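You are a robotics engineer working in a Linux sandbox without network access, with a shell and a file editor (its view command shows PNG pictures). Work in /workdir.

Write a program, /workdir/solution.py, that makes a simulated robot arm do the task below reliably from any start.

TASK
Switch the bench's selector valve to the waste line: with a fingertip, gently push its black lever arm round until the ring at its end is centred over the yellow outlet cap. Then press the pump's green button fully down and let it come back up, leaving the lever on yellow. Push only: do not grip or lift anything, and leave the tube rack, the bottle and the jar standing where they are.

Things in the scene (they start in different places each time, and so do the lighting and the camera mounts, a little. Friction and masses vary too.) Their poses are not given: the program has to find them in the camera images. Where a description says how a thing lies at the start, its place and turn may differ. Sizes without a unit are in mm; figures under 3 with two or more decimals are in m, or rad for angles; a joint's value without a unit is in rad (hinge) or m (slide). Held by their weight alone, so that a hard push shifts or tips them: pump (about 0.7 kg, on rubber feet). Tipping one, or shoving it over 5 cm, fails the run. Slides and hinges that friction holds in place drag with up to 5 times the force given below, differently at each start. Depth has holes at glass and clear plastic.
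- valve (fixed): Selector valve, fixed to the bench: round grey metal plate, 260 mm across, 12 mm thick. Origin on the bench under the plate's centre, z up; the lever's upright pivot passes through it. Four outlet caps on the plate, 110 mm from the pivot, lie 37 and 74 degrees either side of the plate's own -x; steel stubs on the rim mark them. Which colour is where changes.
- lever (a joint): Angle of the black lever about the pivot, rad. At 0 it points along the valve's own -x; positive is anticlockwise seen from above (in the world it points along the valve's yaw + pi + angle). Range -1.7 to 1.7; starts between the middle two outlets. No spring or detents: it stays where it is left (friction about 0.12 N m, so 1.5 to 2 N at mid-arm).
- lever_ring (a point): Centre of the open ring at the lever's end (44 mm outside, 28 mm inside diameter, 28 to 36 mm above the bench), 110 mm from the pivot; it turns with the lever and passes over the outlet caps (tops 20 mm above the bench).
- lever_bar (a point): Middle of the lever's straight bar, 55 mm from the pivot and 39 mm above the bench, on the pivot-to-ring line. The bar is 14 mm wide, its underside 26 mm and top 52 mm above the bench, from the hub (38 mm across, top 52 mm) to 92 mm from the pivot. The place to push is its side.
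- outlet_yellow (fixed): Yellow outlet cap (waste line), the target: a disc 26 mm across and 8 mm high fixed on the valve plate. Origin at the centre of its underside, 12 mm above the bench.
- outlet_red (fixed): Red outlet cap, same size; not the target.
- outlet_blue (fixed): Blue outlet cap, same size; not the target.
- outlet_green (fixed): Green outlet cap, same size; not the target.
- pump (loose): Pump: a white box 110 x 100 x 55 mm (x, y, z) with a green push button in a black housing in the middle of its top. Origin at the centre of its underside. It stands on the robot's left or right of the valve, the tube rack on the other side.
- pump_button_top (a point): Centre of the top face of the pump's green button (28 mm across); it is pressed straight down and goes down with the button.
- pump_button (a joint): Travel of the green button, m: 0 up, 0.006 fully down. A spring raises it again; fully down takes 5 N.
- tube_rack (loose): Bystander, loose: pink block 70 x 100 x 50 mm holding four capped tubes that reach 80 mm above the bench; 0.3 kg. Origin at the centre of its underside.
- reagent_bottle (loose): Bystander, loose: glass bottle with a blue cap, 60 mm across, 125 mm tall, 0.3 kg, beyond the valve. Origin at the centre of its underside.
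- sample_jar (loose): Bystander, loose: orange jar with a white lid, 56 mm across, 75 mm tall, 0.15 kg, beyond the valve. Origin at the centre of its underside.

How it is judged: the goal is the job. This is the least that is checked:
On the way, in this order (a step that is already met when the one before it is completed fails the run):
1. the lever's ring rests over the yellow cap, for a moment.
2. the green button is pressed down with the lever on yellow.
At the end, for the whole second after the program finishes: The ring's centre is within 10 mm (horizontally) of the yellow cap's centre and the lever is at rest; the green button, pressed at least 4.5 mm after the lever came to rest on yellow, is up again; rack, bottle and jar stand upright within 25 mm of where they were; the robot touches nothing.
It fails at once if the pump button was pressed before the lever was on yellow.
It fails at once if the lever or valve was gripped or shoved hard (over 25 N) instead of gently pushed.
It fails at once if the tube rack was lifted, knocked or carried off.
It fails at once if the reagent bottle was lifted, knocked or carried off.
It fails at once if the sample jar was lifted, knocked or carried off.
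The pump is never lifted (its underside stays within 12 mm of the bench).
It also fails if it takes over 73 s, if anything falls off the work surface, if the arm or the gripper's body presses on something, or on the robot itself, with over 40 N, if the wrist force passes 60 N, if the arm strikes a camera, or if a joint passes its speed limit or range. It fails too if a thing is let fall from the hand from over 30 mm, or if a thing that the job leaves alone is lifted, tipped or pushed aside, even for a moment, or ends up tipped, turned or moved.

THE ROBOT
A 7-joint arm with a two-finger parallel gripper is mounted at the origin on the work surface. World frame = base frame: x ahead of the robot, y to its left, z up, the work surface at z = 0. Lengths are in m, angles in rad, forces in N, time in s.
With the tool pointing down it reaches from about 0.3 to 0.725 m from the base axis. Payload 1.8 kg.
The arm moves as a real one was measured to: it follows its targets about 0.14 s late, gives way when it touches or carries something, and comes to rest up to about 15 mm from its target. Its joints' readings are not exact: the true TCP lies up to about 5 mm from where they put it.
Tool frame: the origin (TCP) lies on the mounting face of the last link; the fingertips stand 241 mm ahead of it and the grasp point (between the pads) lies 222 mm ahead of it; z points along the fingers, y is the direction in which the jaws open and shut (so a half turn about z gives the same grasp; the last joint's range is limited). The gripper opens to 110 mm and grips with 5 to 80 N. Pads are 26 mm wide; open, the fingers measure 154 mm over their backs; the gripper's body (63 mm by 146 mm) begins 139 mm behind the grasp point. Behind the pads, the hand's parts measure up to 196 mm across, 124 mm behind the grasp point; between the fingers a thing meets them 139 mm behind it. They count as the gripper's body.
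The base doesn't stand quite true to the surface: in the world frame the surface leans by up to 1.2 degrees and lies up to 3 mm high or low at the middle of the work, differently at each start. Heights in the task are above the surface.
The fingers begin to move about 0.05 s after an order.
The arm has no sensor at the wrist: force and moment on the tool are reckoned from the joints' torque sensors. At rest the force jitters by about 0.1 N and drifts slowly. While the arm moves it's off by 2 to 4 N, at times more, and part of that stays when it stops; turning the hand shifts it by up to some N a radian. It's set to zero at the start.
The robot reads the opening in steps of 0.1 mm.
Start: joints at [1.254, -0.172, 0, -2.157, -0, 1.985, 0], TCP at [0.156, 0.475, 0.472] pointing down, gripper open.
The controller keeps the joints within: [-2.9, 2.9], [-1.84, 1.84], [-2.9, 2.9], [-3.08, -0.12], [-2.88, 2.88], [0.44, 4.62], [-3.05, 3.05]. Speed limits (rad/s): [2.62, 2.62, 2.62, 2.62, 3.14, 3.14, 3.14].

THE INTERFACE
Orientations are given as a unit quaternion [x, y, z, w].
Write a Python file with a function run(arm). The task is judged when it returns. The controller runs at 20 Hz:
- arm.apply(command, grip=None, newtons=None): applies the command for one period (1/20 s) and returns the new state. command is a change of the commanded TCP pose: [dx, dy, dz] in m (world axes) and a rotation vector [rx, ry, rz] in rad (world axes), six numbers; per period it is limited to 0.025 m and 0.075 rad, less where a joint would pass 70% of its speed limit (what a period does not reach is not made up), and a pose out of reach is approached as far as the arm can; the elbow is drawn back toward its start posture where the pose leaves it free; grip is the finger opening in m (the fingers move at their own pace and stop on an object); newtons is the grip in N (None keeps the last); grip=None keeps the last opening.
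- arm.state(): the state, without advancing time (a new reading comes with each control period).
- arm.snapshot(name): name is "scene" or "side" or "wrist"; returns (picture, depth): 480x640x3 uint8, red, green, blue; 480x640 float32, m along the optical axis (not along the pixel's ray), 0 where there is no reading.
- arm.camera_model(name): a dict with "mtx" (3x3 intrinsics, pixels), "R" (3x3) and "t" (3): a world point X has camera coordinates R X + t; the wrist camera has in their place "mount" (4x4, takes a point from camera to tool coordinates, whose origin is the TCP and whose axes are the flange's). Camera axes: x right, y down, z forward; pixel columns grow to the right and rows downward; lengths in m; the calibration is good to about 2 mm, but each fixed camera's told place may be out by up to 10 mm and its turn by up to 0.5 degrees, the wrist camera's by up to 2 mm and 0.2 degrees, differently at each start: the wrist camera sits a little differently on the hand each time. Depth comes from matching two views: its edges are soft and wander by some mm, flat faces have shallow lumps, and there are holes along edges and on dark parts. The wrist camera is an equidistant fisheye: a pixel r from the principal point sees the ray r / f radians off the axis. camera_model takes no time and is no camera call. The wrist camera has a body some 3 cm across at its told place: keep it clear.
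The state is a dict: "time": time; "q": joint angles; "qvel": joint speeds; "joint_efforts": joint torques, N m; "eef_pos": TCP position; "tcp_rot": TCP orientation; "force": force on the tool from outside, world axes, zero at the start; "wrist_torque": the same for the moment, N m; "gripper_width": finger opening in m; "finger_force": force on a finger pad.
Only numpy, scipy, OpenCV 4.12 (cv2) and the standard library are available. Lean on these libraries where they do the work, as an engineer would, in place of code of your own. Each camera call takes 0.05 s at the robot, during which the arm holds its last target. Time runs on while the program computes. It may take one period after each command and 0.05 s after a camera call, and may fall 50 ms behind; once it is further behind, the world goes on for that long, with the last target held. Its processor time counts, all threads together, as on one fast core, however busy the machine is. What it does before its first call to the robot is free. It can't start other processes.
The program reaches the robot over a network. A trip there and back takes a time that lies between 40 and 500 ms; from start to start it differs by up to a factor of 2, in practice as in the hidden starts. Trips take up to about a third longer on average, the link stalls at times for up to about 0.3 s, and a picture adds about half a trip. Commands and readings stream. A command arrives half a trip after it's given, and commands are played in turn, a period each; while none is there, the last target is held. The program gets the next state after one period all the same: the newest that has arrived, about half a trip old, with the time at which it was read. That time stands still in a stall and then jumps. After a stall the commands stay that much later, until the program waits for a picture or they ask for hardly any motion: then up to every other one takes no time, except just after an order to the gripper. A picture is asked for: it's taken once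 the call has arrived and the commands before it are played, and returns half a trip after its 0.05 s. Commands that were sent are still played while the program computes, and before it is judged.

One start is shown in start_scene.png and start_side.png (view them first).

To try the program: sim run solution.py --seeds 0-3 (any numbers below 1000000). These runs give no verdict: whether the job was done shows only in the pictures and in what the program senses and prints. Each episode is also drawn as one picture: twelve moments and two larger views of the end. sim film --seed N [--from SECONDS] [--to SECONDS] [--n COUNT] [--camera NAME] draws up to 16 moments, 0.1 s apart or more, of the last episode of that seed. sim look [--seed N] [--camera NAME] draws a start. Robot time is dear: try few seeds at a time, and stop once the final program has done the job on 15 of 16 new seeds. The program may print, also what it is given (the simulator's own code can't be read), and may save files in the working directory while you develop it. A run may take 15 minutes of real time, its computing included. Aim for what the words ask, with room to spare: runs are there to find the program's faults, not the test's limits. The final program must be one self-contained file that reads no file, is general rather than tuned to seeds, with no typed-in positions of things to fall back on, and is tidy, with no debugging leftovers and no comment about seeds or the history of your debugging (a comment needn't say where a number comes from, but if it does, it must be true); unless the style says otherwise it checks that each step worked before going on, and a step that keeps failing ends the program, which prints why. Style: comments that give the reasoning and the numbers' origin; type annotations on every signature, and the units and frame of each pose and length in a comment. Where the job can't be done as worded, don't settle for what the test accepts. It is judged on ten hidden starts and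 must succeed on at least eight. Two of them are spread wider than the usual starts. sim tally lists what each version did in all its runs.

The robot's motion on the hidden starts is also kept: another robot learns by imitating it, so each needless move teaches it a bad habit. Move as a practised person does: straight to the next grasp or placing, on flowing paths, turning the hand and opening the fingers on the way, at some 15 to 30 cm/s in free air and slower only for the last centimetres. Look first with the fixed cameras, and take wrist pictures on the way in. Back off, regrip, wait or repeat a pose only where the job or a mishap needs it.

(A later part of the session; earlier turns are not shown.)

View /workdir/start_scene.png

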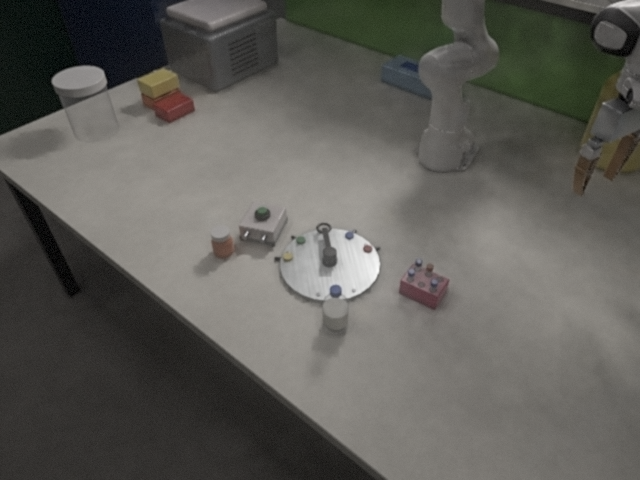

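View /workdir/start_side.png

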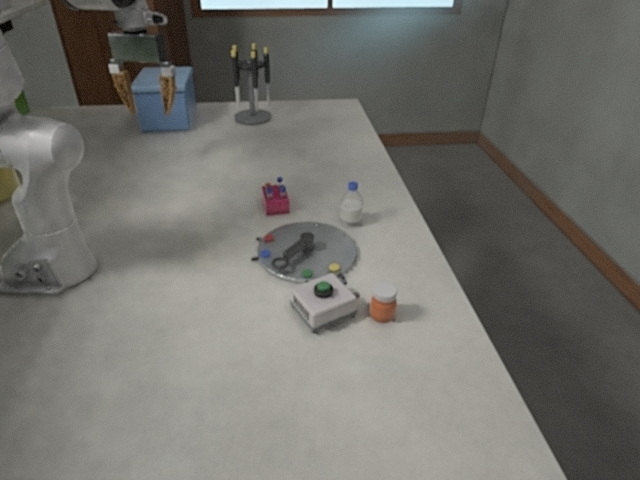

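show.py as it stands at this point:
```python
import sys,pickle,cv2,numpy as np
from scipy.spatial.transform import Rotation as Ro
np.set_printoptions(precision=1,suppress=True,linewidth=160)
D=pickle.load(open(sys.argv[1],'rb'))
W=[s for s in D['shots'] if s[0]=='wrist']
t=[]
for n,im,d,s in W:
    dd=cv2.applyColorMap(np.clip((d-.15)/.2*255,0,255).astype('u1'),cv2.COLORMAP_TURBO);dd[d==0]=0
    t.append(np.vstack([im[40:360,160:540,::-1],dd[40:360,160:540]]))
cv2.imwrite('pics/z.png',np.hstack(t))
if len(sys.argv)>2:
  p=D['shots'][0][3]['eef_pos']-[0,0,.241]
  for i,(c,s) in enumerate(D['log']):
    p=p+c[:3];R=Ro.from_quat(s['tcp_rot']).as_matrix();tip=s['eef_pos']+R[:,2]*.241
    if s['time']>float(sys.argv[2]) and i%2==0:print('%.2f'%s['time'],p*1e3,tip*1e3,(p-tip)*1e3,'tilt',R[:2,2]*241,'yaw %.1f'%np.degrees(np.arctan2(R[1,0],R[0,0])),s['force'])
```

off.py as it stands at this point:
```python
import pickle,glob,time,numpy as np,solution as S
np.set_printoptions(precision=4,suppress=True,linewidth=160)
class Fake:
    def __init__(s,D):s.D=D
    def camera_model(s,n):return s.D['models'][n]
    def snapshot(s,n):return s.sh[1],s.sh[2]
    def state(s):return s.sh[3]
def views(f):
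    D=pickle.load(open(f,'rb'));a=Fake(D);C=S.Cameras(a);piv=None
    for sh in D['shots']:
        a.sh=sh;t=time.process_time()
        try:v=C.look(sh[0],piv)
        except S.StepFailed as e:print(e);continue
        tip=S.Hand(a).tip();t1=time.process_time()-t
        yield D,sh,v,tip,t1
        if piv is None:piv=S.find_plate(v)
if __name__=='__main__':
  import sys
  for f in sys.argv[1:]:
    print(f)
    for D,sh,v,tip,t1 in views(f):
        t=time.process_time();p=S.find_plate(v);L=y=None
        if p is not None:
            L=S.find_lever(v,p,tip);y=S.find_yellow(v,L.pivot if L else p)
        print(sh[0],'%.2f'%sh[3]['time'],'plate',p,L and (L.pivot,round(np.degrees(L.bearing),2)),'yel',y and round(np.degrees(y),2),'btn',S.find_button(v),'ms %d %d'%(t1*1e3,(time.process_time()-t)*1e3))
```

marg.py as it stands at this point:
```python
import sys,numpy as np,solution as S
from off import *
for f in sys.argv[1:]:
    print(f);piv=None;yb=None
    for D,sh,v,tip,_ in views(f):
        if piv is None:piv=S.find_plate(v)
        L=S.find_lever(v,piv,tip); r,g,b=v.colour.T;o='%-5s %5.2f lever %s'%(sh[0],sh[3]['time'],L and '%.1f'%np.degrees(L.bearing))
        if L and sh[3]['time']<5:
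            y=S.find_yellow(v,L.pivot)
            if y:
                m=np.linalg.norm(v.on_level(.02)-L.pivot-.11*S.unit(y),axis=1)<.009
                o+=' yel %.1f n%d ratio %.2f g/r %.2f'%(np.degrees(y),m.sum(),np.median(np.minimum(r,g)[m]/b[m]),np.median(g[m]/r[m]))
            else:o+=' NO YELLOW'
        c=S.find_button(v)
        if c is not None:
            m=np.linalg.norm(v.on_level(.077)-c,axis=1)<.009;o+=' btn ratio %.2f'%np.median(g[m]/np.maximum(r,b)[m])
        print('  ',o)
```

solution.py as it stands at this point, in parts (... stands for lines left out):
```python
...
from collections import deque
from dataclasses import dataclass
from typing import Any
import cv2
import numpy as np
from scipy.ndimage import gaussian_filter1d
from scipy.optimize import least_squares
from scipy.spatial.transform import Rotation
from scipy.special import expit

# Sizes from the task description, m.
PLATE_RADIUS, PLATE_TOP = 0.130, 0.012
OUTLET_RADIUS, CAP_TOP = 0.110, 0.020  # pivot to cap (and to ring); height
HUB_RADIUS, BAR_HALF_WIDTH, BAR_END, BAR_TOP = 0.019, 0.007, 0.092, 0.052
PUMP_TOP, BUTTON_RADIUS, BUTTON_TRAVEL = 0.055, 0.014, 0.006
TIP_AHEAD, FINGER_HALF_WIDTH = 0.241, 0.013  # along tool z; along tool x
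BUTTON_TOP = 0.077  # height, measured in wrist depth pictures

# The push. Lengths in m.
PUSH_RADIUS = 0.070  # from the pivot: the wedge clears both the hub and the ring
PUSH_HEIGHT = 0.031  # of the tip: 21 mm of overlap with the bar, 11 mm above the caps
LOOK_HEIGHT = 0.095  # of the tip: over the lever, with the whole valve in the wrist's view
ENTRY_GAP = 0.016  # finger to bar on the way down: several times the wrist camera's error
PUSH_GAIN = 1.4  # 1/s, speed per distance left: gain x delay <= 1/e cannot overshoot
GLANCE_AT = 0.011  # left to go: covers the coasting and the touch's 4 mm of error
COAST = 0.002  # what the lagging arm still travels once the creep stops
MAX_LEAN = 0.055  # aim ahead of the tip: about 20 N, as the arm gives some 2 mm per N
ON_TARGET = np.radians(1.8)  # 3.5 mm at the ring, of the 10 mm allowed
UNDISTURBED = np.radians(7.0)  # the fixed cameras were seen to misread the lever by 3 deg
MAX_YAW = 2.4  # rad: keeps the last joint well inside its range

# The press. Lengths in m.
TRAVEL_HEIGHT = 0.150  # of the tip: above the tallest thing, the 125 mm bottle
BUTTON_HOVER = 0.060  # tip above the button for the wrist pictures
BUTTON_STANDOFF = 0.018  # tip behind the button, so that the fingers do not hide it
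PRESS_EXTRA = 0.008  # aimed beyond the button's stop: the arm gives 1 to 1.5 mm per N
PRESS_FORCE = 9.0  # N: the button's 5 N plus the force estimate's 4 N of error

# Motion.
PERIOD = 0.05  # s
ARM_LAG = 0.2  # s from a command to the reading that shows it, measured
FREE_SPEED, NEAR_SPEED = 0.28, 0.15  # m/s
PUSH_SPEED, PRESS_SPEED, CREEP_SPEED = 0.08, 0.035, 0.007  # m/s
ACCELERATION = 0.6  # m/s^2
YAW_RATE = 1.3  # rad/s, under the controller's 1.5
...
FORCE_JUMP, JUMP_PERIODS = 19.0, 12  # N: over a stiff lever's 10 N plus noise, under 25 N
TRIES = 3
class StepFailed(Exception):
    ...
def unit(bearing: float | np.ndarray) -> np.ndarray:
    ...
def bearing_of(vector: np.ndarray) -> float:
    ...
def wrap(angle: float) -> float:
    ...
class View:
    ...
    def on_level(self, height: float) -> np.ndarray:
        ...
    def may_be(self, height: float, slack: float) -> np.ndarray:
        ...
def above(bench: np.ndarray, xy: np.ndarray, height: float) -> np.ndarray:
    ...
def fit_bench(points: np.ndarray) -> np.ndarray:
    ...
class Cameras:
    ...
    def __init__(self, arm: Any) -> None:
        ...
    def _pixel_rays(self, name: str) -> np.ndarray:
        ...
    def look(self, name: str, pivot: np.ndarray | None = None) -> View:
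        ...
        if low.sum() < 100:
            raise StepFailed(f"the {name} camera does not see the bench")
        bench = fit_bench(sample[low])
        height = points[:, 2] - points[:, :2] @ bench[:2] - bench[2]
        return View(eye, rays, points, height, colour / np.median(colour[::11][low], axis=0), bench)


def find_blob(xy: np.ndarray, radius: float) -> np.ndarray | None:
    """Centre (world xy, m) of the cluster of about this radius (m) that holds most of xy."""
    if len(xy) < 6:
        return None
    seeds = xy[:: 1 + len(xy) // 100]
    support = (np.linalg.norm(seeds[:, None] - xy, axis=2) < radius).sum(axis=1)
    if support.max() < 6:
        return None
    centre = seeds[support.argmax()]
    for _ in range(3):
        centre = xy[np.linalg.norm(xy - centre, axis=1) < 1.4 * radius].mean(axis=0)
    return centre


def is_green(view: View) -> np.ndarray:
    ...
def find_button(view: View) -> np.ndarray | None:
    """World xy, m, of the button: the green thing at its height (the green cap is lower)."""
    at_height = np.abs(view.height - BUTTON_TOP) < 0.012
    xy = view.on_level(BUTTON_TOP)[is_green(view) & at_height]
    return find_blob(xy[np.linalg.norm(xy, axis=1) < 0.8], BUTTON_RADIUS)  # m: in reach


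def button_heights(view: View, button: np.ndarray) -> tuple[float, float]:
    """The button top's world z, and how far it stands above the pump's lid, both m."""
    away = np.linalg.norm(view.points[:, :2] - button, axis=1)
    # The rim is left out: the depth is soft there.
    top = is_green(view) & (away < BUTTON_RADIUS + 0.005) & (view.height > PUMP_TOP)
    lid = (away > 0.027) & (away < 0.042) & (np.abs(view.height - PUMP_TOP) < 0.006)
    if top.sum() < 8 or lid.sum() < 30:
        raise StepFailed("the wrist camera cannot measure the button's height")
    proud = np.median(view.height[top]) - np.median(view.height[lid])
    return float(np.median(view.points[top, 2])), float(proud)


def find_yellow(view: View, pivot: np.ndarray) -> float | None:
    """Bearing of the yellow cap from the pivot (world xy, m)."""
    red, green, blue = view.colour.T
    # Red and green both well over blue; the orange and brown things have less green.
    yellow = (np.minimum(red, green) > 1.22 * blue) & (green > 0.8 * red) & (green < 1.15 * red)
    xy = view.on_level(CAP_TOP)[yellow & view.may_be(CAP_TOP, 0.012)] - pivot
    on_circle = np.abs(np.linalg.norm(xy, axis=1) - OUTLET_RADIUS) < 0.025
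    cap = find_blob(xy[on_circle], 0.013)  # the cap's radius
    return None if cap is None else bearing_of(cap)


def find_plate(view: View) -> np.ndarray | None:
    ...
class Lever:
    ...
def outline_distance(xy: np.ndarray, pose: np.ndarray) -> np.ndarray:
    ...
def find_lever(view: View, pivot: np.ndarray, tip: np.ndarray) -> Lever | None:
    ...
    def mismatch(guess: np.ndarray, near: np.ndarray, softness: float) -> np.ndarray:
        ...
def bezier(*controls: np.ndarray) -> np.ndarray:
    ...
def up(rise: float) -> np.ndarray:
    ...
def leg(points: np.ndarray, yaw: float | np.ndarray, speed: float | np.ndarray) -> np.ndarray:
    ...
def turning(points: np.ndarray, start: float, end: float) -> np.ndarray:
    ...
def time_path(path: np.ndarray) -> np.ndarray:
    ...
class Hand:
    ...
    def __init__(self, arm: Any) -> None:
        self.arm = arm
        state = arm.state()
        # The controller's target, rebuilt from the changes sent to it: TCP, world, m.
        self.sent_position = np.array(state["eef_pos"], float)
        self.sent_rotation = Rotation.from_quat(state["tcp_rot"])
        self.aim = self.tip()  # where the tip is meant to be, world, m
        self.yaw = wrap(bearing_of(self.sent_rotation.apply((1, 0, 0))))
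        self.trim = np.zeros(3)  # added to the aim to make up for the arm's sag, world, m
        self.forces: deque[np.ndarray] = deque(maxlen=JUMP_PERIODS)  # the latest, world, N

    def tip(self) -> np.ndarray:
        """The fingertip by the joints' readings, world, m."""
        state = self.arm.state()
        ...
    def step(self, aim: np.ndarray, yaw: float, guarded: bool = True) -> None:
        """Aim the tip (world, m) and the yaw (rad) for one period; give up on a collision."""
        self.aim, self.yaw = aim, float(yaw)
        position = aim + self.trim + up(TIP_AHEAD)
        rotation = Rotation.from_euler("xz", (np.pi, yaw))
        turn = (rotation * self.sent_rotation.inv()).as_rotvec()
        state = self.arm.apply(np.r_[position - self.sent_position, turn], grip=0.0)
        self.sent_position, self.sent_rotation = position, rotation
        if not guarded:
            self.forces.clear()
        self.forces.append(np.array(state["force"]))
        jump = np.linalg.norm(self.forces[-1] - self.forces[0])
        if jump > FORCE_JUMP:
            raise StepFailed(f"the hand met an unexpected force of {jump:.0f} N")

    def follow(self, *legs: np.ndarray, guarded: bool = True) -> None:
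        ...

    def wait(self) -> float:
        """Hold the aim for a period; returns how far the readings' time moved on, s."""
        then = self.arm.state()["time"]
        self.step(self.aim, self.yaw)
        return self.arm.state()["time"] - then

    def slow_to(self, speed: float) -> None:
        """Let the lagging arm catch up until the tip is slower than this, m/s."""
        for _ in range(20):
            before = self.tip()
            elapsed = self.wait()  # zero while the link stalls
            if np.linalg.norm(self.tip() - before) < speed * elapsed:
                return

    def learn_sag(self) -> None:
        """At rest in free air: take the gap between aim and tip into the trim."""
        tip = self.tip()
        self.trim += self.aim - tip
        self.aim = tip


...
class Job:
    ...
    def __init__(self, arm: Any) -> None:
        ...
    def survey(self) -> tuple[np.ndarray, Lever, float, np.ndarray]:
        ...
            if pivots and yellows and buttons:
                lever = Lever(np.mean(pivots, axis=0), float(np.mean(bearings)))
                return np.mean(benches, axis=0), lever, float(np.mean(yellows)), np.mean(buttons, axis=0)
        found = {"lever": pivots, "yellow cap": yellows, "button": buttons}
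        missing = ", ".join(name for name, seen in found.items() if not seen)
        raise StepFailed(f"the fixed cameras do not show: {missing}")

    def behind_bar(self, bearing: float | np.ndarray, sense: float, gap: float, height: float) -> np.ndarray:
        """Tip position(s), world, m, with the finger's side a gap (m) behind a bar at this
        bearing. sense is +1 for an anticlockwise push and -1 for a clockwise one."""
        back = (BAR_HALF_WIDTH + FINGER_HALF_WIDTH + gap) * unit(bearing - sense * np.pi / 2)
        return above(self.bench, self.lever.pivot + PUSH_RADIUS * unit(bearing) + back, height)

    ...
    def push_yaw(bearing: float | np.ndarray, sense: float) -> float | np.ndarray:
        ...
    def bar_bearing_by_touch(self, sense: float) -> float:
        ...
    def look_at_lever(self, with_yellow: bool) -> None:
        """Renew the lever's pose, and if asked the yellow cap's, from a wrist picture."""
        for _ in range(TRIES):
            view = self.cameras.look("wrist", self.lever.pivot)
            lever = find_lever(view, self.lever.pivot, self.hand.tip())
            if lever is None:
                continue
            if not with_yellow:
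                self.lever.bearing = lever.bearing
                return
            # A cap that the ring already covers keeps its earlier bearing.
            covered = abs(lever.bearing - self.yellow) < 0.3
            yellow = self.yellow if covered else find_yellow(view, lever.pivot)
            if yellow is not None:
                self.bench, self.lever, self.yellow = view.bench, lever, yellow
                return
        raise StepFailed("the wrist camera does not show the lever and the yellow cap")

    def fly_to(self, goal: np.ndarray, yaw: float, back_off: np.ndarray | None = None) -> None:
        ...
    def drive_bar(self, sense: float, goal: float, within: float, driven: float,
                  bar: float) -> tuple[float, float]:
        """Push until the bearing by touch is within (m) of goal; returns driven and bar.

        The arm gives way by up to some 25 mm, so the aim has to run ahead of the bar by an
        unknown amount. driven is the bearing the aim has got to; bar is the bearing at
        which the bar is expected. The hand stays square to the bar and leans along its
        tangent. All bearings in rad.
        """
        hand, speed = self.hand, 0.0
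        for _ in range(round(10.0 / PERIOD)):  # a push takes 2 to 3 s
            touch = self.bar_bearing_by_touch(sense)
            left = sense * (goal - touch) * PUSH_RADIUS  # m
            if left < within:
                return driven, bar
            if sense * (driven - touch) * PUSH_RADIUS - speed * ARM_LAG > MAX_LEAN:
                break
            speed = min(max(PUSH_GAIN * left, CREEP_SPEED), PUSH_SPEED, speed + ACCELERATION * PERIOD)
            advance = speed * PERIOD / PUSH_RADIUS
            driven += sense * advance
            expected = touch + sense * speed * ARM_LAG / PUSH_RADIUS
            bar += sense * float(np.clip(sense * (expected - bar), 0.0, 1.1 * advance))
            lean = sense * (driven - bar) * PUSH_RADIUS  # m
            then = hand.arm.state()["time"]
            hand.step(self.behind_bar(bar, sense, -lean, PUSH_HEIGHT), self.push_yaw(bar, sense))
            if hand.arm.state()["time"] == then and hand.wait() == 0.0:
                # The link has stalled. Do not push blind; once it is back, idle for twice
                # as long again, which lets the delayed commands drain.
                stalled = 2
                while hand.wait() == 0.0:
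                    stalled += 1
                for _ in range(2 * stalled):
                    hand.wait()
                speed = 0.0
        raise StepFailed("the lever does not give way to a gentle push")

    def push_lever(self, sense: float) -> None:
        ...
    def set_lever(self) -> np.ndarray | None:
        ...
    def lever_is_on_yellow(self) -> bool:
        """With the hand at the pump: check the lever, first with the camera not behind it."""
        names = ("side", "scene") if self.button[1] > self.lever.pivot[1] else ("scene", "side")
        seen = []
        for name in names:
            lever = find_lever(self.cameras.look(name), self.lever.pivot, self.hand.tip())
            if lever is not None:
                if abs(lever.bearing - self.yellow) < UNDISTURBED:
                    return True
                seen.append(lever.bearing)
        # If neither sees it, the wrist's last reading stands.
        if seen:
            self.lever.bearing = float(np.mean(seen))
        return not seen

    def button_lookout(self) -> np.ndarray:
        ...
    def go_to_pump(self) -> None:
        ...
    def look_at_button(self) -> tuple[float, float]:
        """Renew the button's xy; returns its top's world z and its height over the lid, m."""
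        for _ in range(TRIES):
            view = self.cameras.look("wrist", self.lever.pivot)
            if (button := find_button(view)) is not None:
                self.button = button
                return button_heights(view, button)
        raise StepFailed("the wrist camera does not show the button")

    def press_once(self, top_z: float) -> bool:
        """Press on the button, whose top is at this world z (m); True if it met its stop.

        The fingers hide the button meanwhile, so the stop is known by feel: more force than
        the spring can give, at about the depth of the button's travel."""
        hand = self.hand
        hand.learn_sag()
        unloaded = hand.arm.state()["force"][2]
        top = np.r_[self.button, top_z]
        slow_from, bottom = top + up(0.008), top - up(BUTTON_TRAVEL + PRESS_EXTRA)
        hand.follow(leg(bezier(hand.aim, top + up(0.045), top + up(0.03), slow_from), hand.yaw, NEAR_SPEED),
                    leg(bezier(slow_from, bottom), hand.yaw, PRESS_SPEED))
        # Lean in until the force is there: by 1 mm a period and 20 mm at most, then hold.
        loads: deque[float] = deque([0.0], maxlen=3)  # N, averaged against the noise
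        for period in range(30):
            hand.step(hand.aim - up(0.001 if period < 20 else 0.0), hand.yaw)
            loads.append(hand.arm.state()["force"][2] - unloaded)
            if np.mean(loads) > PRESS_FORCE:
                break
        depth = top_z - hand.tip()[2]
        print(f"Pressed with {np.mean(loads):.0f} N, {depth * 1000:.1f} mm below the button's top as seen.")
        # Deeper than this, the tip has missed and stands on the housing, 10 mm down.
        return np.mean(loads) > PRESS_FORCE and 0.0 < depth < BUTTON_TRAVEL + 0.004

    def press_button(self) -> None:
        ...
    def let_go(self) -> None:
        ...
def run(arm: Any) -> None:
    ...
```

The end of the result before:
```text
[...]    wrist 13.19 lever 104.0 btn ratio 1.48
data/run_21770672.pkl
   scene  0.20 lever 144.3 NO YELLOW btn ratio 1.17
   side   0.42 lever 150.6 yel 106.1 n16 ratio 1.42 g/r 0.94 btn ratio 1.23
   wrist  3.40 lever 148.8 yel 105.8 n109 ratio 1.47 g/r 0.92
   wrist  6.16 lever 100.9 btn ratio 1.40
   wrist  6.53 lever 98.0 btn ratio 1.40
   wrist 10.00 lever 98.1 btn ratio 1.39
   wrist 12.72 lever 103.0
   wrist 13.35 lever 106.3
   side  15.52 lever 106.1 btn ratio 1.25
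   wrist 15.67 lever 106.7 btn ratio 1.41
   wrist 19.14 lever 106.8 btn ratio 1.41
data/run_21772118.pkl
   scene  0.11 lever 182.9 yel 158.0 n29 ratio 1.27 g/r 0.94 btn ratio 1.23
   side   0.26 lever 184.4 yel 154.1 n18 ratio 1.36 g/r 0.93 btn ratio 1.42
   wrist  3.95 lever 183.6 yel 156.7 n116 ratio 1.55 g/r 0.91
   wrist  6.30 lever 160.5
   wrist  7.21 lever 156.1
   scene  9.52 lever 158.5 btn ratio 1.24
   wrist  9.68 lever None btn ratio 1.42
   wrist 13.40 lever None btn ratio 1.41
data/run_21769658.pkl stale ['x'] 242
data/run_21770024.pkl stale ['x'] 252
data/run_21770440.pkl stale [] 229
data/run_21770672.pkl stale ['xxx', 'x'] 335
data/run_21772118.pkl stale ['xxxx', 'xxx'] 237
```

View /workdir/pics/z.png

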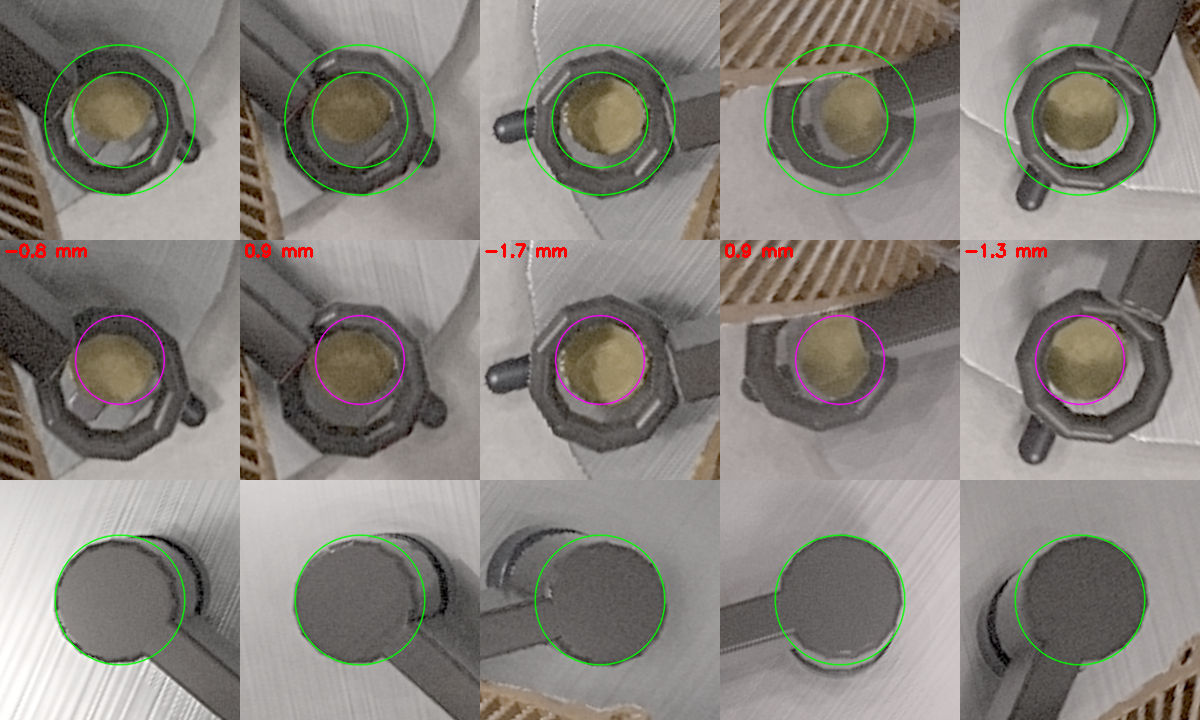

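```bash
cd /workdir; python3 show.py data/run_21770672.pkl 3.3 | head -40; python3 - <<'E'
import pickle,numpy as np
for f in('21770672','21772118'):
    D=pickle.load(open(f'data/run_{f}.pkl','rb'))
    L=D['log'];t=np.array([s['time'] for c,s in L]);d=np.diff(t)
    for i in np.flatnonzero(d<.005):print(f,i,t[i-2:i+8].round(3),[round(np.linalg.norm(c[:3])*1e3,1) for c,s in L[i-2:i+8]])
E
python3 show.py data/run_21770024.pkl 11.5 | head -40
```

```text
3.58 [463.7  65.  103.2] [458.6  64.1 101.4] [5.1 0.9 1.8] tilt [-0.2 -2.8] yaw 57.2 [2.9 1.7 0.5]
3.67 [464.9  65.2 100.1] [458.7  63.8 101.5] [ 6.2  1.3 -1.4] tilt [-0.2 -2.7] yaw 57.2 [ 3.3  2.6 -0.2]
3.78 [467.6  65.6  91.6] [458.8  64.  101.7] [  8.9   1.6 -10.1] tilt [-0.1 -2.4] yaw 57.2 [2.7 3.1 0.4]
3.88 [470.7  66.1  78.3] [459.6  64.9 100.9] [ 11.1   1.3 -22.6] tilt [ 0.2 -1.7] yaw 57.3 [1.5 2.4 0.2]
3.97 [472.8  66.5  63.6] [461.8  65.9  97.7] [ 11.    0.6 -34.1] tilt [ 0.9 -0.8] yaw 57.4 [0.1 1.5 2.2]
3.97 [473.8  66.7  50.2] [461.8  65.9  97.7] [ 12.    0.8 -47.5] tilt [ 0.9 -0.8] yaw 57.4 [0.1 1.5 2.2]
4.18 [474.1  66.7  41.7] [468.4  66.8  74.6] [  5.7  -0.1 -33. ] tilt [ 1.2 -1. ] yaw 58.0 [1.  0.8 1. ]
4.28 [474.1  66.7  38.7] [468.   65.6  64.4] [  6.1   1.1 -25.7] tilt [-0.4 -2.7] yaw 58.1 [0.5 1.3 0.3]
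4.38 [474.1  66.7  38.4] [469.1  66.1  57.1] [  5.    0.7 -18.7] tilt [-0.6 -2.8] yaw 58.3 [0.5 1.8 1.2]
4.48 [476.4  70.6  38.4] [470.8  66.5  50. ] [  5.6   4.  -11.6] tilt [-0.3 -2.6] yaw 58.5 [0.8 0.8 0.2]
4.58 [480.   77.7  38.4] [471.4  66.2  43.9] [ 8.6 11.6 -5.5] tilt [-0.5 -3. ] yaw 58.6 [1.3 3.2 2.1]
4.68 [484.3  84.5  38.4] [471.2  65.5  39.1] [13.2 19.  -0.7] tilt [-1.1 -3.6] yaw 58.6 [ 2.3  2.2 -0.3]
4.78 [488.7  91.2  38.4] [471.   66.5  37.6] [17.7 24.7  0.8] tilt [-1.3 -3.5] yaw 58.6 [2.1 0.4 1.6]
4.88 [492.9  98.   38.4] [471.5  70.7  37.9] [21.4 27.3  0.5] tilt [-1.  -2.4] yaw 58.6 [ 1.5  0.7 -0. ]
4.98 [497.6 104.5  38.4] [474.4  76.9  39.3] [23.2 27.6 -0.8] tilt [-0.1 -1.6] yaw 58.6 [ 0.2  0.1 -0.6]
5.08 [502.6 110.3  38.4] [476.2  80.5  39.3] [26.4 29.8 -0.9] tilt [-0.4 -1.9] yaw 58.5 [-3.  -3.4  2.6]
5.18 [507.6 115.5  38.4] [477.2  82.7  39.3] [30.4 32.8 -0.9] tilt [-2.  -2.6] yaw 57.7 [-3.3 -3.8  3.6]
5.28 [512.7 120.2  38.4] [478.6  86.   39.3] [34.1 34.1 -0.9] tilt [-3.1 -3.1] yaw 55.2 [-4.2 -5.8  5.7]
5.38 [517.8 124.   38.4] [481.5  91.8  39.3] [36.3 32.1 -1. ] tilt [-3.8 -3.8] yaw 51.3 [-5.5 -2.5  3. ]
5.47 [522.7 126.5  38.3] [485.2  97.1  39.3] [37.5 29.4 -0.9] tilt [-3.9 -4.3] yaw 49.0 [-3.4 -3.8  3.1]
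5.58 [526.8 128.3  38.3] [490.4 102.8  39.2] [36.5 25.5 -0.8] tilt [-4.  -4.6] yaw 46.9 [-4.1 -2.6  1.7]
5.67 [530.1 129.4  38.3] [494.8 107.   39.1] [35.3 22.4 -0.8] tilt [-4.2 -4.6] yaw 44.7 [-5.5 -2.2  4.6]
5.78 [532.6 130.1  38.3] [499.5 110.9  39. ] [33.1 19.1 -0.7] tilt [-4.5 -4.6] yaw 41.4 [-6.2 -1.2  2.1]
6.21 [533.5 130.3  38.3] [513.6 120.3  38.6] [19.9 10.  -0.3] tilt [-5.  -4.6] yaw 29.8 [-4.6  0.3  4.3]
6.31 [533.5 130.3  38.3] [514.7 120.7  38.6] [18.8  9.6 -0.3] tilt [-4.9 -4.4] yaw 29.2 [-6.  -0.5  5.6]
6.58 [533.4 130.3  38.3] [515.  121.   38.5] [18.4  9.3 -0.2] tilt [-5. -4.] yaw 28.9 [-6.4 -0.8  5.7]
6.67 [532.2 129.6  38.3] [515.  121.   38.5] [17.2  8.6 -0.2] tilt [-5.  -3.9] yaw 28.8 [-6.  -1.4  5.8]
6.78 [526.9 126.8  38.4] [515.  121.1  38.5] [11.9  5.8 -0.1] tilt [-5.  -3.8] yaw 28.8 [-5.4 -1.3  6. ]
6.88 [516.9 121.6  40.1] [515.  121.1  38.4] [2.  0.5 1.7] tilt [-5.1 -3.6] yaw 28.8 [-4.7 -0.9  5.7]
6.98 [508.4 117.1  48.7] [514.6 120.9  38.1] [-6.2 -3.8 10.7] tilt [-5.4 -3.4] yaw 28.7 [-2.2  0.4  4.2]
7.08 [505.9 115.8  62.9] [513.9 120.3  37.2] [-8.  -4.5 25.7] tilt [-5.3 -3.2] yaw 28.7 [0.5 2.7 2.2]
7.18 [505.6 115.7  75.9] [513.3 119.3  39.1] [-7.7 -3.7 36.8] tilt [-4.5 -2.5] yaw 28.5 [ 3.2  4.  -1.4]
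7.28 [505.6 115.7  83.8] [514.1 119.   46.4] [-8.4 -3.3 37.4] tilt [-3.1 -1.3] yaw 28.3 [ 2.2  3.9 -1.9]
7.38 [506.2 115.8  88. ] [513.8 119.5  60.1] [-7.6 -3.7 27.9] tilt [-2.1  0.4] yaw 28.1 [ 1.5  5.3 -2.2]
7.48 [507.5 116.2  91.4] [513.1 120.2  72.9] [-5.6 -4.1 18.5] tilt [-1.2  1.9] yaw 26.1 [-0.9  4.7 -1.4]
7.58 [509.5 116.7  94.4] [512.6 120.6  82. ] [-3.1 -3.9 12.3] tilt [-0.3  2.6] yaw 21.1 [ 0.8  4.7 -2.3]
7.68 [512.1 117.4  96.9] [512.2 121.1  86.8] [-0.1 -3.6 10.1] tilt [0.2 2.7] yaw 14.7 [ 0.4  3.6 -1.2]
7.78 [515.  118.2  99. ] [511.9 121.6  88.3] [ 3.1 -3.3 10.7] tilt [0.2 2.7] yaw 7.6 [ 2.7  5.3 -3. ]
7.88 [518.1 119.1 100.7] [512.  122.1  89.1] [ 6.1 -3.  11.6] tilt [0.  2.6] yaw 0.3 [ 3.8  5.8 -1.8]
7.97 [521.3 119.9 102.2] [513.  122.6  90.9] [ 8.3 -2.7 11.3] tilt [0.  2.7] yaw -6.4 [ 1.5  5.4 -2.3]
21770672 64 [3.883 3.933 3.967 3.967 3.967 3.967 4.183 4.233 4.283 4.333] [np.float64(7.2), np.float64(7.5), np.float64(7.4), np.float64(7.1), np.float64(6.3), np.float64(5.0), np.float64(3.5), np.float64(2.1), np.float64(0.9), np.float64(0.2)]
21770672 65 [3.933 3.967 3.967 3.967 3.967 4.183 4.233 4.283 4.333 4.383] [np.float64(7.5), np.float64(7.4), np.float64(7.1), np.float64(6.3), np.float64(5.0), np.float64(3.5), np.float64(2.1), np.float64(0.9), np.float64(0.2), np.float64(0.0)]
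21770672 66 [3.967 3.967 3.967 3.967 4.183 4.233 4.283 4.333 4.383 4.433] [np.float64(7.4), np.float64(7.1), np.float64(6.3), np.float64(5.0), np.float64(3.5), np.float64(2.1), np.float64(0.9), np.float64(0.2), np.float64(0.0), np.float64(1.5)]
21770672 277 [15.925 15.975 15.983 15.983 16.125 16.175 16.225 16.275 16.325 16.375] [np.float64(3.7), np.float64(5.2), np.float64(6.4), np.float64(7.1), np.float64(7.1), np.float64(6.4), np.float64(5.1), np.float64(3.7), np.float64(2.6), np.float64(2.0)]
21772118 13 [0.858 0.908 0.95  0.95  0.95  0.95  0.95  1.208 1.258 1.308] [np.float64(13.5), np.float64(13.9), np.float64(14.0), np.float64(14.0), np.float64(14.0), np.float64(14.0), np.float64(14.0), np.float64(14.0), np.float64(14.0), np.float64(14.0)]
21772118 14 [0.908 0.95  0.95  0.95  0.95  0.95  1.208 1.258 1.308 1.358] [np.float64(13.9), np.float64(14.0), np.float64(14.0), np.float64(14.0), np.float64(14.0), np.float64(14.0), np.float64(14.0), np.float64(14.0), np.float64(14.0), np.float64(14.0)]
21772118 15 [0.95  0.95  0.95  0.95  0.95  1.208 1.258 1.308 1.358 1.408] [np.float64(14.0), np.float64(14.0), np.float64(14.0), np.float64(14.0), np.float64(14.0), np.float64(14.0), np.float64(14.0), np.float64(14.0), np.float64(14.0), np.float64(14.0)]
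21772118 16 [0.95  0.95  0.95  0.95  1.208 1.258 1.308 1.358 1.408 1.458] [np.float64(14.0), np.float64(14.0), np.float64(14.0), np.float64(14.0), np.float64(14.0), np.float64(14.0), np.float64(14.0), np.float64(14.0), np.float64(14.0), np.float64(14.0)]
21772118 219 [12.125 12.167 12.225 12.225 12.225 12.225 12.417 12.467 12.517 12.567] [np.float64(3.7), np.float64(5.2), np.float64(6.7), np.float64(8.2), np.float64(9.6), np.float64(10.4), np.float64(10.0), np.float64(8.9), np.float64(7.5), np.float64(6.0)]
21772118 220 [12.167 12.225 12.225 12.225 12.225 12.417 12.467 12.517 12.567 12.617] [np.float64(5.2), np.float64(6.7), np.float64(8.2), np.float64(9.6), np.float64(10.4), np.float64(10.0), np.float64(8.9), np.float64(7.5), np.float64(6.0), np.float64(4.5)]
21772118 221 [12.225 12.225 12.225 12.225 12.417 12.467 12.517 12.567 12.617 12.667] [np.float64(6.7), np.float64(8.2), np.float64(9.6), np.float64(10.4), np.float64(10.0), np.float64(8.9), np.float64(7.5), np.float64(6.0), np.float64(4.5), np.float64(3.0)]
11.53 [531.7 247.   89.7] [523.4 247.7 125.7] [  8.3  -0.7 -36.1] tilt [-1.4  3. ] yaw -43.4 [-1.3 -4.   0.6]
11.62 [531.7 247.   85.4] [527.3 247.3 112.4] [  4.4  -0.3 -27. ] tilt [-1.5  3.1] yaw -43.4 [-1.7 -2.  -0.2]
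11.72 [531.7 247.   81.8] [529.2 247.4  98.1] [  2.5  -0.4 -16.2] tilt [-2.4  3.1] yaw -43.5 [-2.1 -4.2 -1.5]
11.82 [531.7 247.   78.3] [529.6 247.9  87. ] [ 2.1 -0.9 -8.7] tilt [-3.5  3. ] yaw -43.5 [-1.3 -4.7 -2. ]
11.93 [531.7 247.   74.8] [529.7 248.5  80.8] [ 2.  -1.5 -6. ] tilt [-4.1  2.9] yaw -43.4 [-0.1 -2.1 -1.7]
12.03 [531.7 247.   71.3] [530.  248.9  78.2] [ 1.7 -1.9 -6.8] tilt [-3.9  2.8] yaw -43.4 [-1.2 -3.7 -1. ]
12.12 [531.7 247.   68. ] [530.1 248.9  77.1] [ 1.6 -1.9 -9.1] tilt [-3.6  2.6] yaw -43.4 [-1.2 -3.7  0.1]
12.22 [531.7 247.   66.1] [530.1 248.9  76.3] [  1.6  -1.9 -10.2] tilt [-3.2  2.5] yaw -43.4 [-2.  -3.9  1. ]
12.32 [531.7 247.   66. ] [530.1 248.9  75.1] [ 1.6 -1.9 -9.1] tilt [-2.7  2.4] yaw -43.3 [-0.9 -4.5  1.4]
12.43 [531.7 247.   64. ] [530.1 248.9  73.6] [ 1.5 -1.9 -9.7] tilt [-2.4  2.3] yaw -43.3 [-2.  -5.1  3.5]
12.53 [531.7 247.   62. ] [530.2 248.9  72.9] [  1.5  -1.9 -11. ] tilt [-2.2  2.1] yaw -43.3 [-2.8 -3.   2.8]
12.62 [531.7 247.   60. ] [530.2 248.9  72.6] [  1.5  -1.9 -12.6] tilt [-2.   1.8] yaw -43.3 [-2.2 -3.2  2.3]
12.72 [531.7 247.   58. ] [530.2 248.9  71.8] [  1.4  -1.9 -13.9] tilt [-1.8  1.7] yaw -43.2 [-3.  -4.2  3.2]
12.82 [531.7 247.   56. ] [530.3 248.9  70.8] [  1.3  -1.9 -14.9] tilt [-1.6  1.6] yaw -43.2 [-4.6 -3.2  8.1]
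12.93 [531.7 247.   54. ] [530.3 248.9  70.8] [  1.3  -1.9 -16.8] tilt [-1.5  1.4] yaw -43.2 [-5.  -3.4  8.1]
12.99 [531.7 247.   54.3] [530.4 248.9  70.7] [  1.3  -1.9 -16.4] tilt [-1.4  1.2] yaw -43.2 [-5.  -3.1  8.1]
13.12 [531.7 247.   57.7] [530.4 248.9  70.6] [  1.3  -1.9 -13. ] tilt [-1.3  0.9] yaw -43.1 [-5.4 -3.4  9.2]
13.22 [531.6 247.   66.7] [530.4 248.9  70.6] [ 1.3 -1.9 -3.9] tilt [-1.2  0.7] yaw -43.1 [-5.2 -3.3  9.8]
13.32 [531.5 247.2  81.6] [530.4 248.9  70.6] [ 1.1 -1.7 11.1] tilt [-1.1  0.6] yaw -43.1 [-5.4 -2.9  9.7]
13.43 [530.6 248.1 101.6] [530.6 248.9  71.1] [-0.  -0.9 30.5] tilt [-0.9  0.5] yaw -43.1 [-4.8 -3.3  4.2]
13.53 [527.2 251.2 120.2] [530.5 248.9  73. ] [-3.3  2.4 47.3] tilt [-0.8  0.2] yaw -43.1 [-2.5 -1.5 -0.2]
13.62 [522.7 255.5 132.5] [530.7 248.8  80.7] [-8.   6.7 51.9] tilt [-1.  -0.4] yaw -43.0 [-0.3 -2.5 -4.3]
13.72 [519.6 258.4 139.2] [531.6 248.7  94.5] [-11.9   9.7  44.6] tilt [-0.8 -1. ] yaw -43.0 [-1.8 -4.7 -6.1]
13.82 [518.7 259.3 141.2] [531.2 250.2 110.1] [-12.5   9.2  31.2] tilt [-0.  -1.4] yaw -42.8 [ 0.8 -4.3 -3.4]
13.93 [518.6 259.4 141.4] [528.6 253.6 126.2] [-10.    5.7  15.2] tilt [ 1.2 -1.5] yaw -42.5 [ 0.5 -3.2 -0.6]
14.03 [518.6 259.4 141.4] [525.5 256.8 135.3] [-7.   2.6  6.1] tilt [ 2.1 -1.4] yaw -42.3 [-1.7 -3.2 -2.4]
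14.12 [518.6 259.4 141.4] [524.  258.5 138.5] [-5.4  0.9  2.9] tilt [ 2.4 -1.4] yaw -42.2 [-1.1 -3.1 -3.2]
```

```bash
cd /workdir; cat > ed.py <<'E'
s=open('solution.py').read()
def rep(a,b,n=1):
    global s
    assert s.count(a)==n,(a,s.count(a))
    s=s.replace(a,b)
def between(a,b,new):
    global s
    i=s.index(a);j=s.index(b,i) if b else len(s);s=s[:i]+new+s[j:]
between("def find_blob","def button_heights",'''def find_blob(xy: np.ndarray, tint: np.ndarray, radius: float) -> np.ndarray | None:
    """Centre (world xy, m) of the most strongly tinted patch of about this radius (m).

    Glare and distance wash colours out, so the patch is outlined at half its own strength
    and only has to stand out from the picture's noise."""
    xy, tint = xy[tint > FAINT_TINT], tint[tint > FAINT_TINT]
    if len(xy) < 6:
        return None
    seeds = xy[np.argsort(-tint)[:150]]
    centre = seeds[((np.linalg.norm(seeds[:, None] - xy, axis=2) < radius) @ tint).argmax()]
    for _ in range(3):
        patch = np.linalg.norm(xy - centre, axis=1) < 1.4 * radius
        strength = np.percentile(tint[patch], 80)
        if patch.sum() < 6 or strength < 1.5 * FAINT_TINT:
            return None
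        centre = xy[patch & (tint > strength / 2)].mean(axis=0)
    return centre


def greenness(view: View) -> np.ndarray:
    """Green's lead over red and blue at each pixel, as a share of the bench's brightness."""
    red, green, blue = view.colour.T
    return green - np.maximum(red, blue)


def find_button(view: View) -> np.ndarray | None:
    """World xy, m, of the button: the green thing at its height (the green cap is lower)."""
    xy = view.on_level(BUTTON_TOP)
    fits = (np.abs(view.height - BUTTON_TOP) < 0.012) & (np.hypot(*xy.T) < 0.8)  # m: in reach
    return find_blob(xy[fits], greenness(view)[fits], BUTTON_RADIUS)


''')
rep('''    # The rim is left out: the depth is soft there.
    top = is_green(view) & (away''','''    top = (greenness(view) > FAINT_TINT) & (away''')
between("    # Red and green both","    return None if cap",'''    # Blue lags behind both red and green only in yellow; a red-green gap counts against it.
    yellowness = np.minimum(red, green) - blue - np.abs(red - green) / 3
    xy = view.on_level(CAP_TOP) - pivot
    fits = (np.abs(np.hypot(*xy.T) - OUTLET_RADIUS) < 0.025) & view.may_be(CAP_TOP, 0.012)
    cap = find_blob(xy[fits], yellowness[fits], CAP_RADIUS)
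''')
rep("OUTLET_RADIUS, CAP_TOP = 0.110, 0.020  # pivot to cap (and to ring); height","OUTLET_RADIUS = 0.110  # pivot to cap, and to ring\nCAP_RADIUS, CAP_TOP = 0.013, 0.020")
rep('''depth pictures
''','''depth pictures

FAINT_TINT = 0.035  # share of the bench's brightness: about twice the colour noise
''')
rep('''the latest, world, N
''','''the latest, world, N
        # A stall of the link leaves commands queued until the next picture. In periods:
        self.stalled = 0  # how long the readings have stood still
        self.late = 0  # how much later than usual the commands may be played
''')
rep('''        state = self.arm.apply(np.r_''','''        then = self.arm.state()["time"]
        state = self.arm.apply(np.r_''')
rep('''position, rotation
        if not''','''position, rotation
        self.stalled = self.stalled + 1 if state["time"] == then else 0
        if self.stalled:
            self.late = max(self.late, self.stalled + 1)
        if not''')
between("    def wait(","    def learn_sag",'''    def slow_to(self, speed: float) -> None:
        """Let the lagging arm catch up until the tip is slower than this, m/s."""
        for _ in range(20):
            before, then = self.tip(), self.arm.state()["time"]
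            self.step(self.aim, self.yaw)
            if np.linalg.norm(self.tip() - before) < speed * (self.arm.state()["time"] - then):
                return

''')
between("        hand, speed = self.hand, 0.0",'        raise StepFailed("the lever does not give','''        hand, speed, sent = self.hand, 0.0, [driven]
        for _ in range(round(10.0 / PERIOD)):  # a push takes 2 to 3 s
            # What a stall has held up is still to come, so it counts as done.
            queued = driven - sent[max(len(sent) - 1 - hand.late, 0)]
            touch = self.bar_bearing_by_touch(sense) + queued
            left = sense * (goal - touch) * PUSH_RADIUS  # m
            if left < within:
                return driven, bar
            if sense * (driven - touch) * PUSH_RADIUS - speed * ARM_LAG > MAX_LEAN:
                break
            speed = min(max(PUSH_GAIN * left, CREEP_SPEED), PUSH_SPEED, speed + ACCELERATION * PERIOD)
            advance = speed * PERIOD / PUSH_RADIUS
            driven += sense * advance
            sent.append(driven)
            expected = touch + sense * speed * ARM_LAG / PUSH_RADIUS
            bar += sense * float(np.clip(sense * (expected - bar), 0.0, 1.1 * advance))
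            lean = sense * (driven - bar) * PUSH_RADIUS  # m
            hand.step(self.behind_bar(bar, sense, -lean, PUSH_HEIGHT), self.push_yaw(bar, sense))
''')
rep('self.cameras.look("wrist", self.lever.pivot)','self.look("wrist")',2)
rep('find_lever(self.cameras.look(name)','find_lever(self.look(name)')
rep('''    def behind_bar''','''    def look(self, name: str) -> View:
        """Take a picture. It waits for all commands to be played, so none is late after it."""
        self.hand.late = 0
        return self.cameras.look(name, self.lever.pivot)

    def behind_bar''')
rep("PRESS_EXTRA = 0.008","PRESS_EXTRA = 0.011")
rep("PRESS_FORCE = 9.0  # N: the button's 5 N plus the force estimate's 4 N of error","PRESS_FORCE = 10.5  # N: the button's 5 N, the force estimate's 4 N of error, and a margin")
rep("by 1 mm a period and 20 mm at most, then hold.","by 1.2 mm a period and 24 mm at most, then hold.")
rep("up(0.001 if period < 20 else 0.0), hand.yaw)","up(0.0012 if period < 20 else 0.0), hand.yaw, guarded=False)")
open('solution.py','w').write(s)
E
python3 ed.py; cat > marg.py <<'E'
import sys,numpy as np,solution as S
from off import *
fb=S.find_blob;last=['']
def spy(xy,t,r):
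    c=fb(xy,t,r);o='none'
    if c is not None:
        d=np.linalg.norm(xy-c,axis=1);a=(d<1.4*r)&(t>S.FAINT_TINT);o='n%d s%.2f'%(a.sum(),np.percentile(t[a],80))
        far=d>.03;c2=fb(xy[far],t[far],r)
        if c2 is not None:
            b=(np.linalg.norm(xy-c2,axis=1)<1.4*r)&(t>S.FAINT_TINT);o+=' RIVAL %.2f(n%d s%.2f)'%(t[b].sum()/t[a].sum(),b.sum(),np.percentile(t[b],80))
    last[0]=o;return c
S.find_blob=spy
for f in sys.argv[1:]:
    print(f);piv=None;w=0;rest=[]
    for D,sh,v,tip,_ in views(f):
        if piv is None:piv=S.find_plate(v)
        L=S.find_lever(v,piv,tip);o='%-5s %5.2f lever %s'%(sh[0],sh[3]['time'],L and '%.1f'%np.degrees(L.bearing))
        if L and w==0:
            y=S.find_yellow(v,L.pivot);o+=' yel %s %s'%(y and round(np.degrees(y),1),last[0])
            if sh[0]!='wrist':c=S.find_button(v);o+=' | btn %s %s'%(c,last[0])
            print('  ',o)
        elif w==0: print('  ',o)
        else: rest.append(sh[0][:2]+o.split('lever')[1])
        w+=sh[0]=='wrist'
    print('   then',rest)
E
python3 marg.py data/run_* old/run_21757075.pkl old/run_21757466.pkl
```

```text
data/run_21769658.pkl
   scene  0.23 lever 170.4 yel 230.7 n80 s0.17 | btn [ 0.5649 -0.3012] n76 s0.13
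   side   0.43 lever 172.0 yel 231.5 n79 s0.16 | btn [ 0.5558 -0.3055] n202 s0.16
   wrist  3.88 lever 169.7 yel 230.8 n255 s0.21
   then ['wr 223.0', 'wr 230.5', 'sc 229.3', 'wr 231.5', 'wr 231.1']
data/run_21770024.pkl
   scene  0.21 lever 184.8 yel 230.5 n74 s0.16 | btn [0.5273 0.248 ] n141 s0.18
   side   0.44 lever 186.0 yel 229.6 n138 s0.23 | btn [0.5253 0.2363] n54 s0.17
   wrist  4.02 lever 184.3 yel 228.8 n278 s0.27
   then ['wr 222.7', 'wr 229.3', 'si 228.3', 'wr None', 'wr None']
data/run_21770440.pkl
   scene  0.31 lever 156.0 yel 108.5 n102 s0.18 | btn [0.4985 0.2707] n130 s0.16
   side   0.55 lever 156.9 yel 104.5 n69 s0.17 | btn [0.5068 0.2504] n49 s0.11
   wrist  3.98 lever 155.9 yel 104.9 n288 s0.28 RIVAL 0.01(n7 s0.08)
   then ['wr 108.9', 'wr 104.3', 'si 105.2', 'wr 104.4', 'wr 104.0']
data/run_21770672.pkl
   scene  0.20 lever 144.3 yel 109.0 n73 s0.12 | btn [0.5203 0.3432] n130 s0.09
   side   0.42 lever 150.6 yel 106.0 n69 s0.18 | btn [0.5128 0.3195] n36 s0.09
   wrist  3.40 lever 148.8 yel 105.9 n257 s0.24
   then ['wr 100.9', 'wr 98.0', 'wr 98.1', 'wr 103.0', 'wr 106.3', 'si 106.1', 'wr 106.7', 'wr 106.8']
data/run_21772118.pkl
   scene  0.11 lever 182.9 yel 158.9 n103 s0.15 | btn [ 0.6131 -0.1661] n76 s0.13
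   side   0.26 lever 184.4 yel 153.4 n51 s0.15 | btn [ 0.6025 -0.1664] n143 s0.19
   wrist  3.95 lever 183.6 yel 157.0 n276 s0.28
   then ['wr 160.5', 'wr 156.1', 'sc 158.5', 'wr None', 'wr None']
old/run_21757075.pkl
   scene  0.26 lever 192.3 yel 122.9 n120 s0.20 | btn [ 0.6533 -0.2018] n89 s0.15
   side   0.51 lever 193.5 yel 116.5 n69 s0.26 | btn [ 0.6469 -0.2176] n162 s0.21
   wrist  3.64 lever 192.4 yel 118.0 n290 s0.30
   then ['wr 117.2', 'sc 117.6', 'wr None', 'wr None']
old/run_21757466.pkl
   scene  0.22 lever 161.7 yel 190.9 n94 s0.20 | btn [0.5504 0.3577] n159 s0.14
   side   0.47 lever 157.6 yel 188.3 n70 s0.19 | btn [0.5532 0.3379] n41 s0.13
   wrist  4.01 lever 158.4 yel 188.9 n259 s0.31 RIVAL 0.01(n10 s0.06)
   then ['wr 186.0', 'wr 189.2', 'si 188.3', 'wr None', 'wr None']
```

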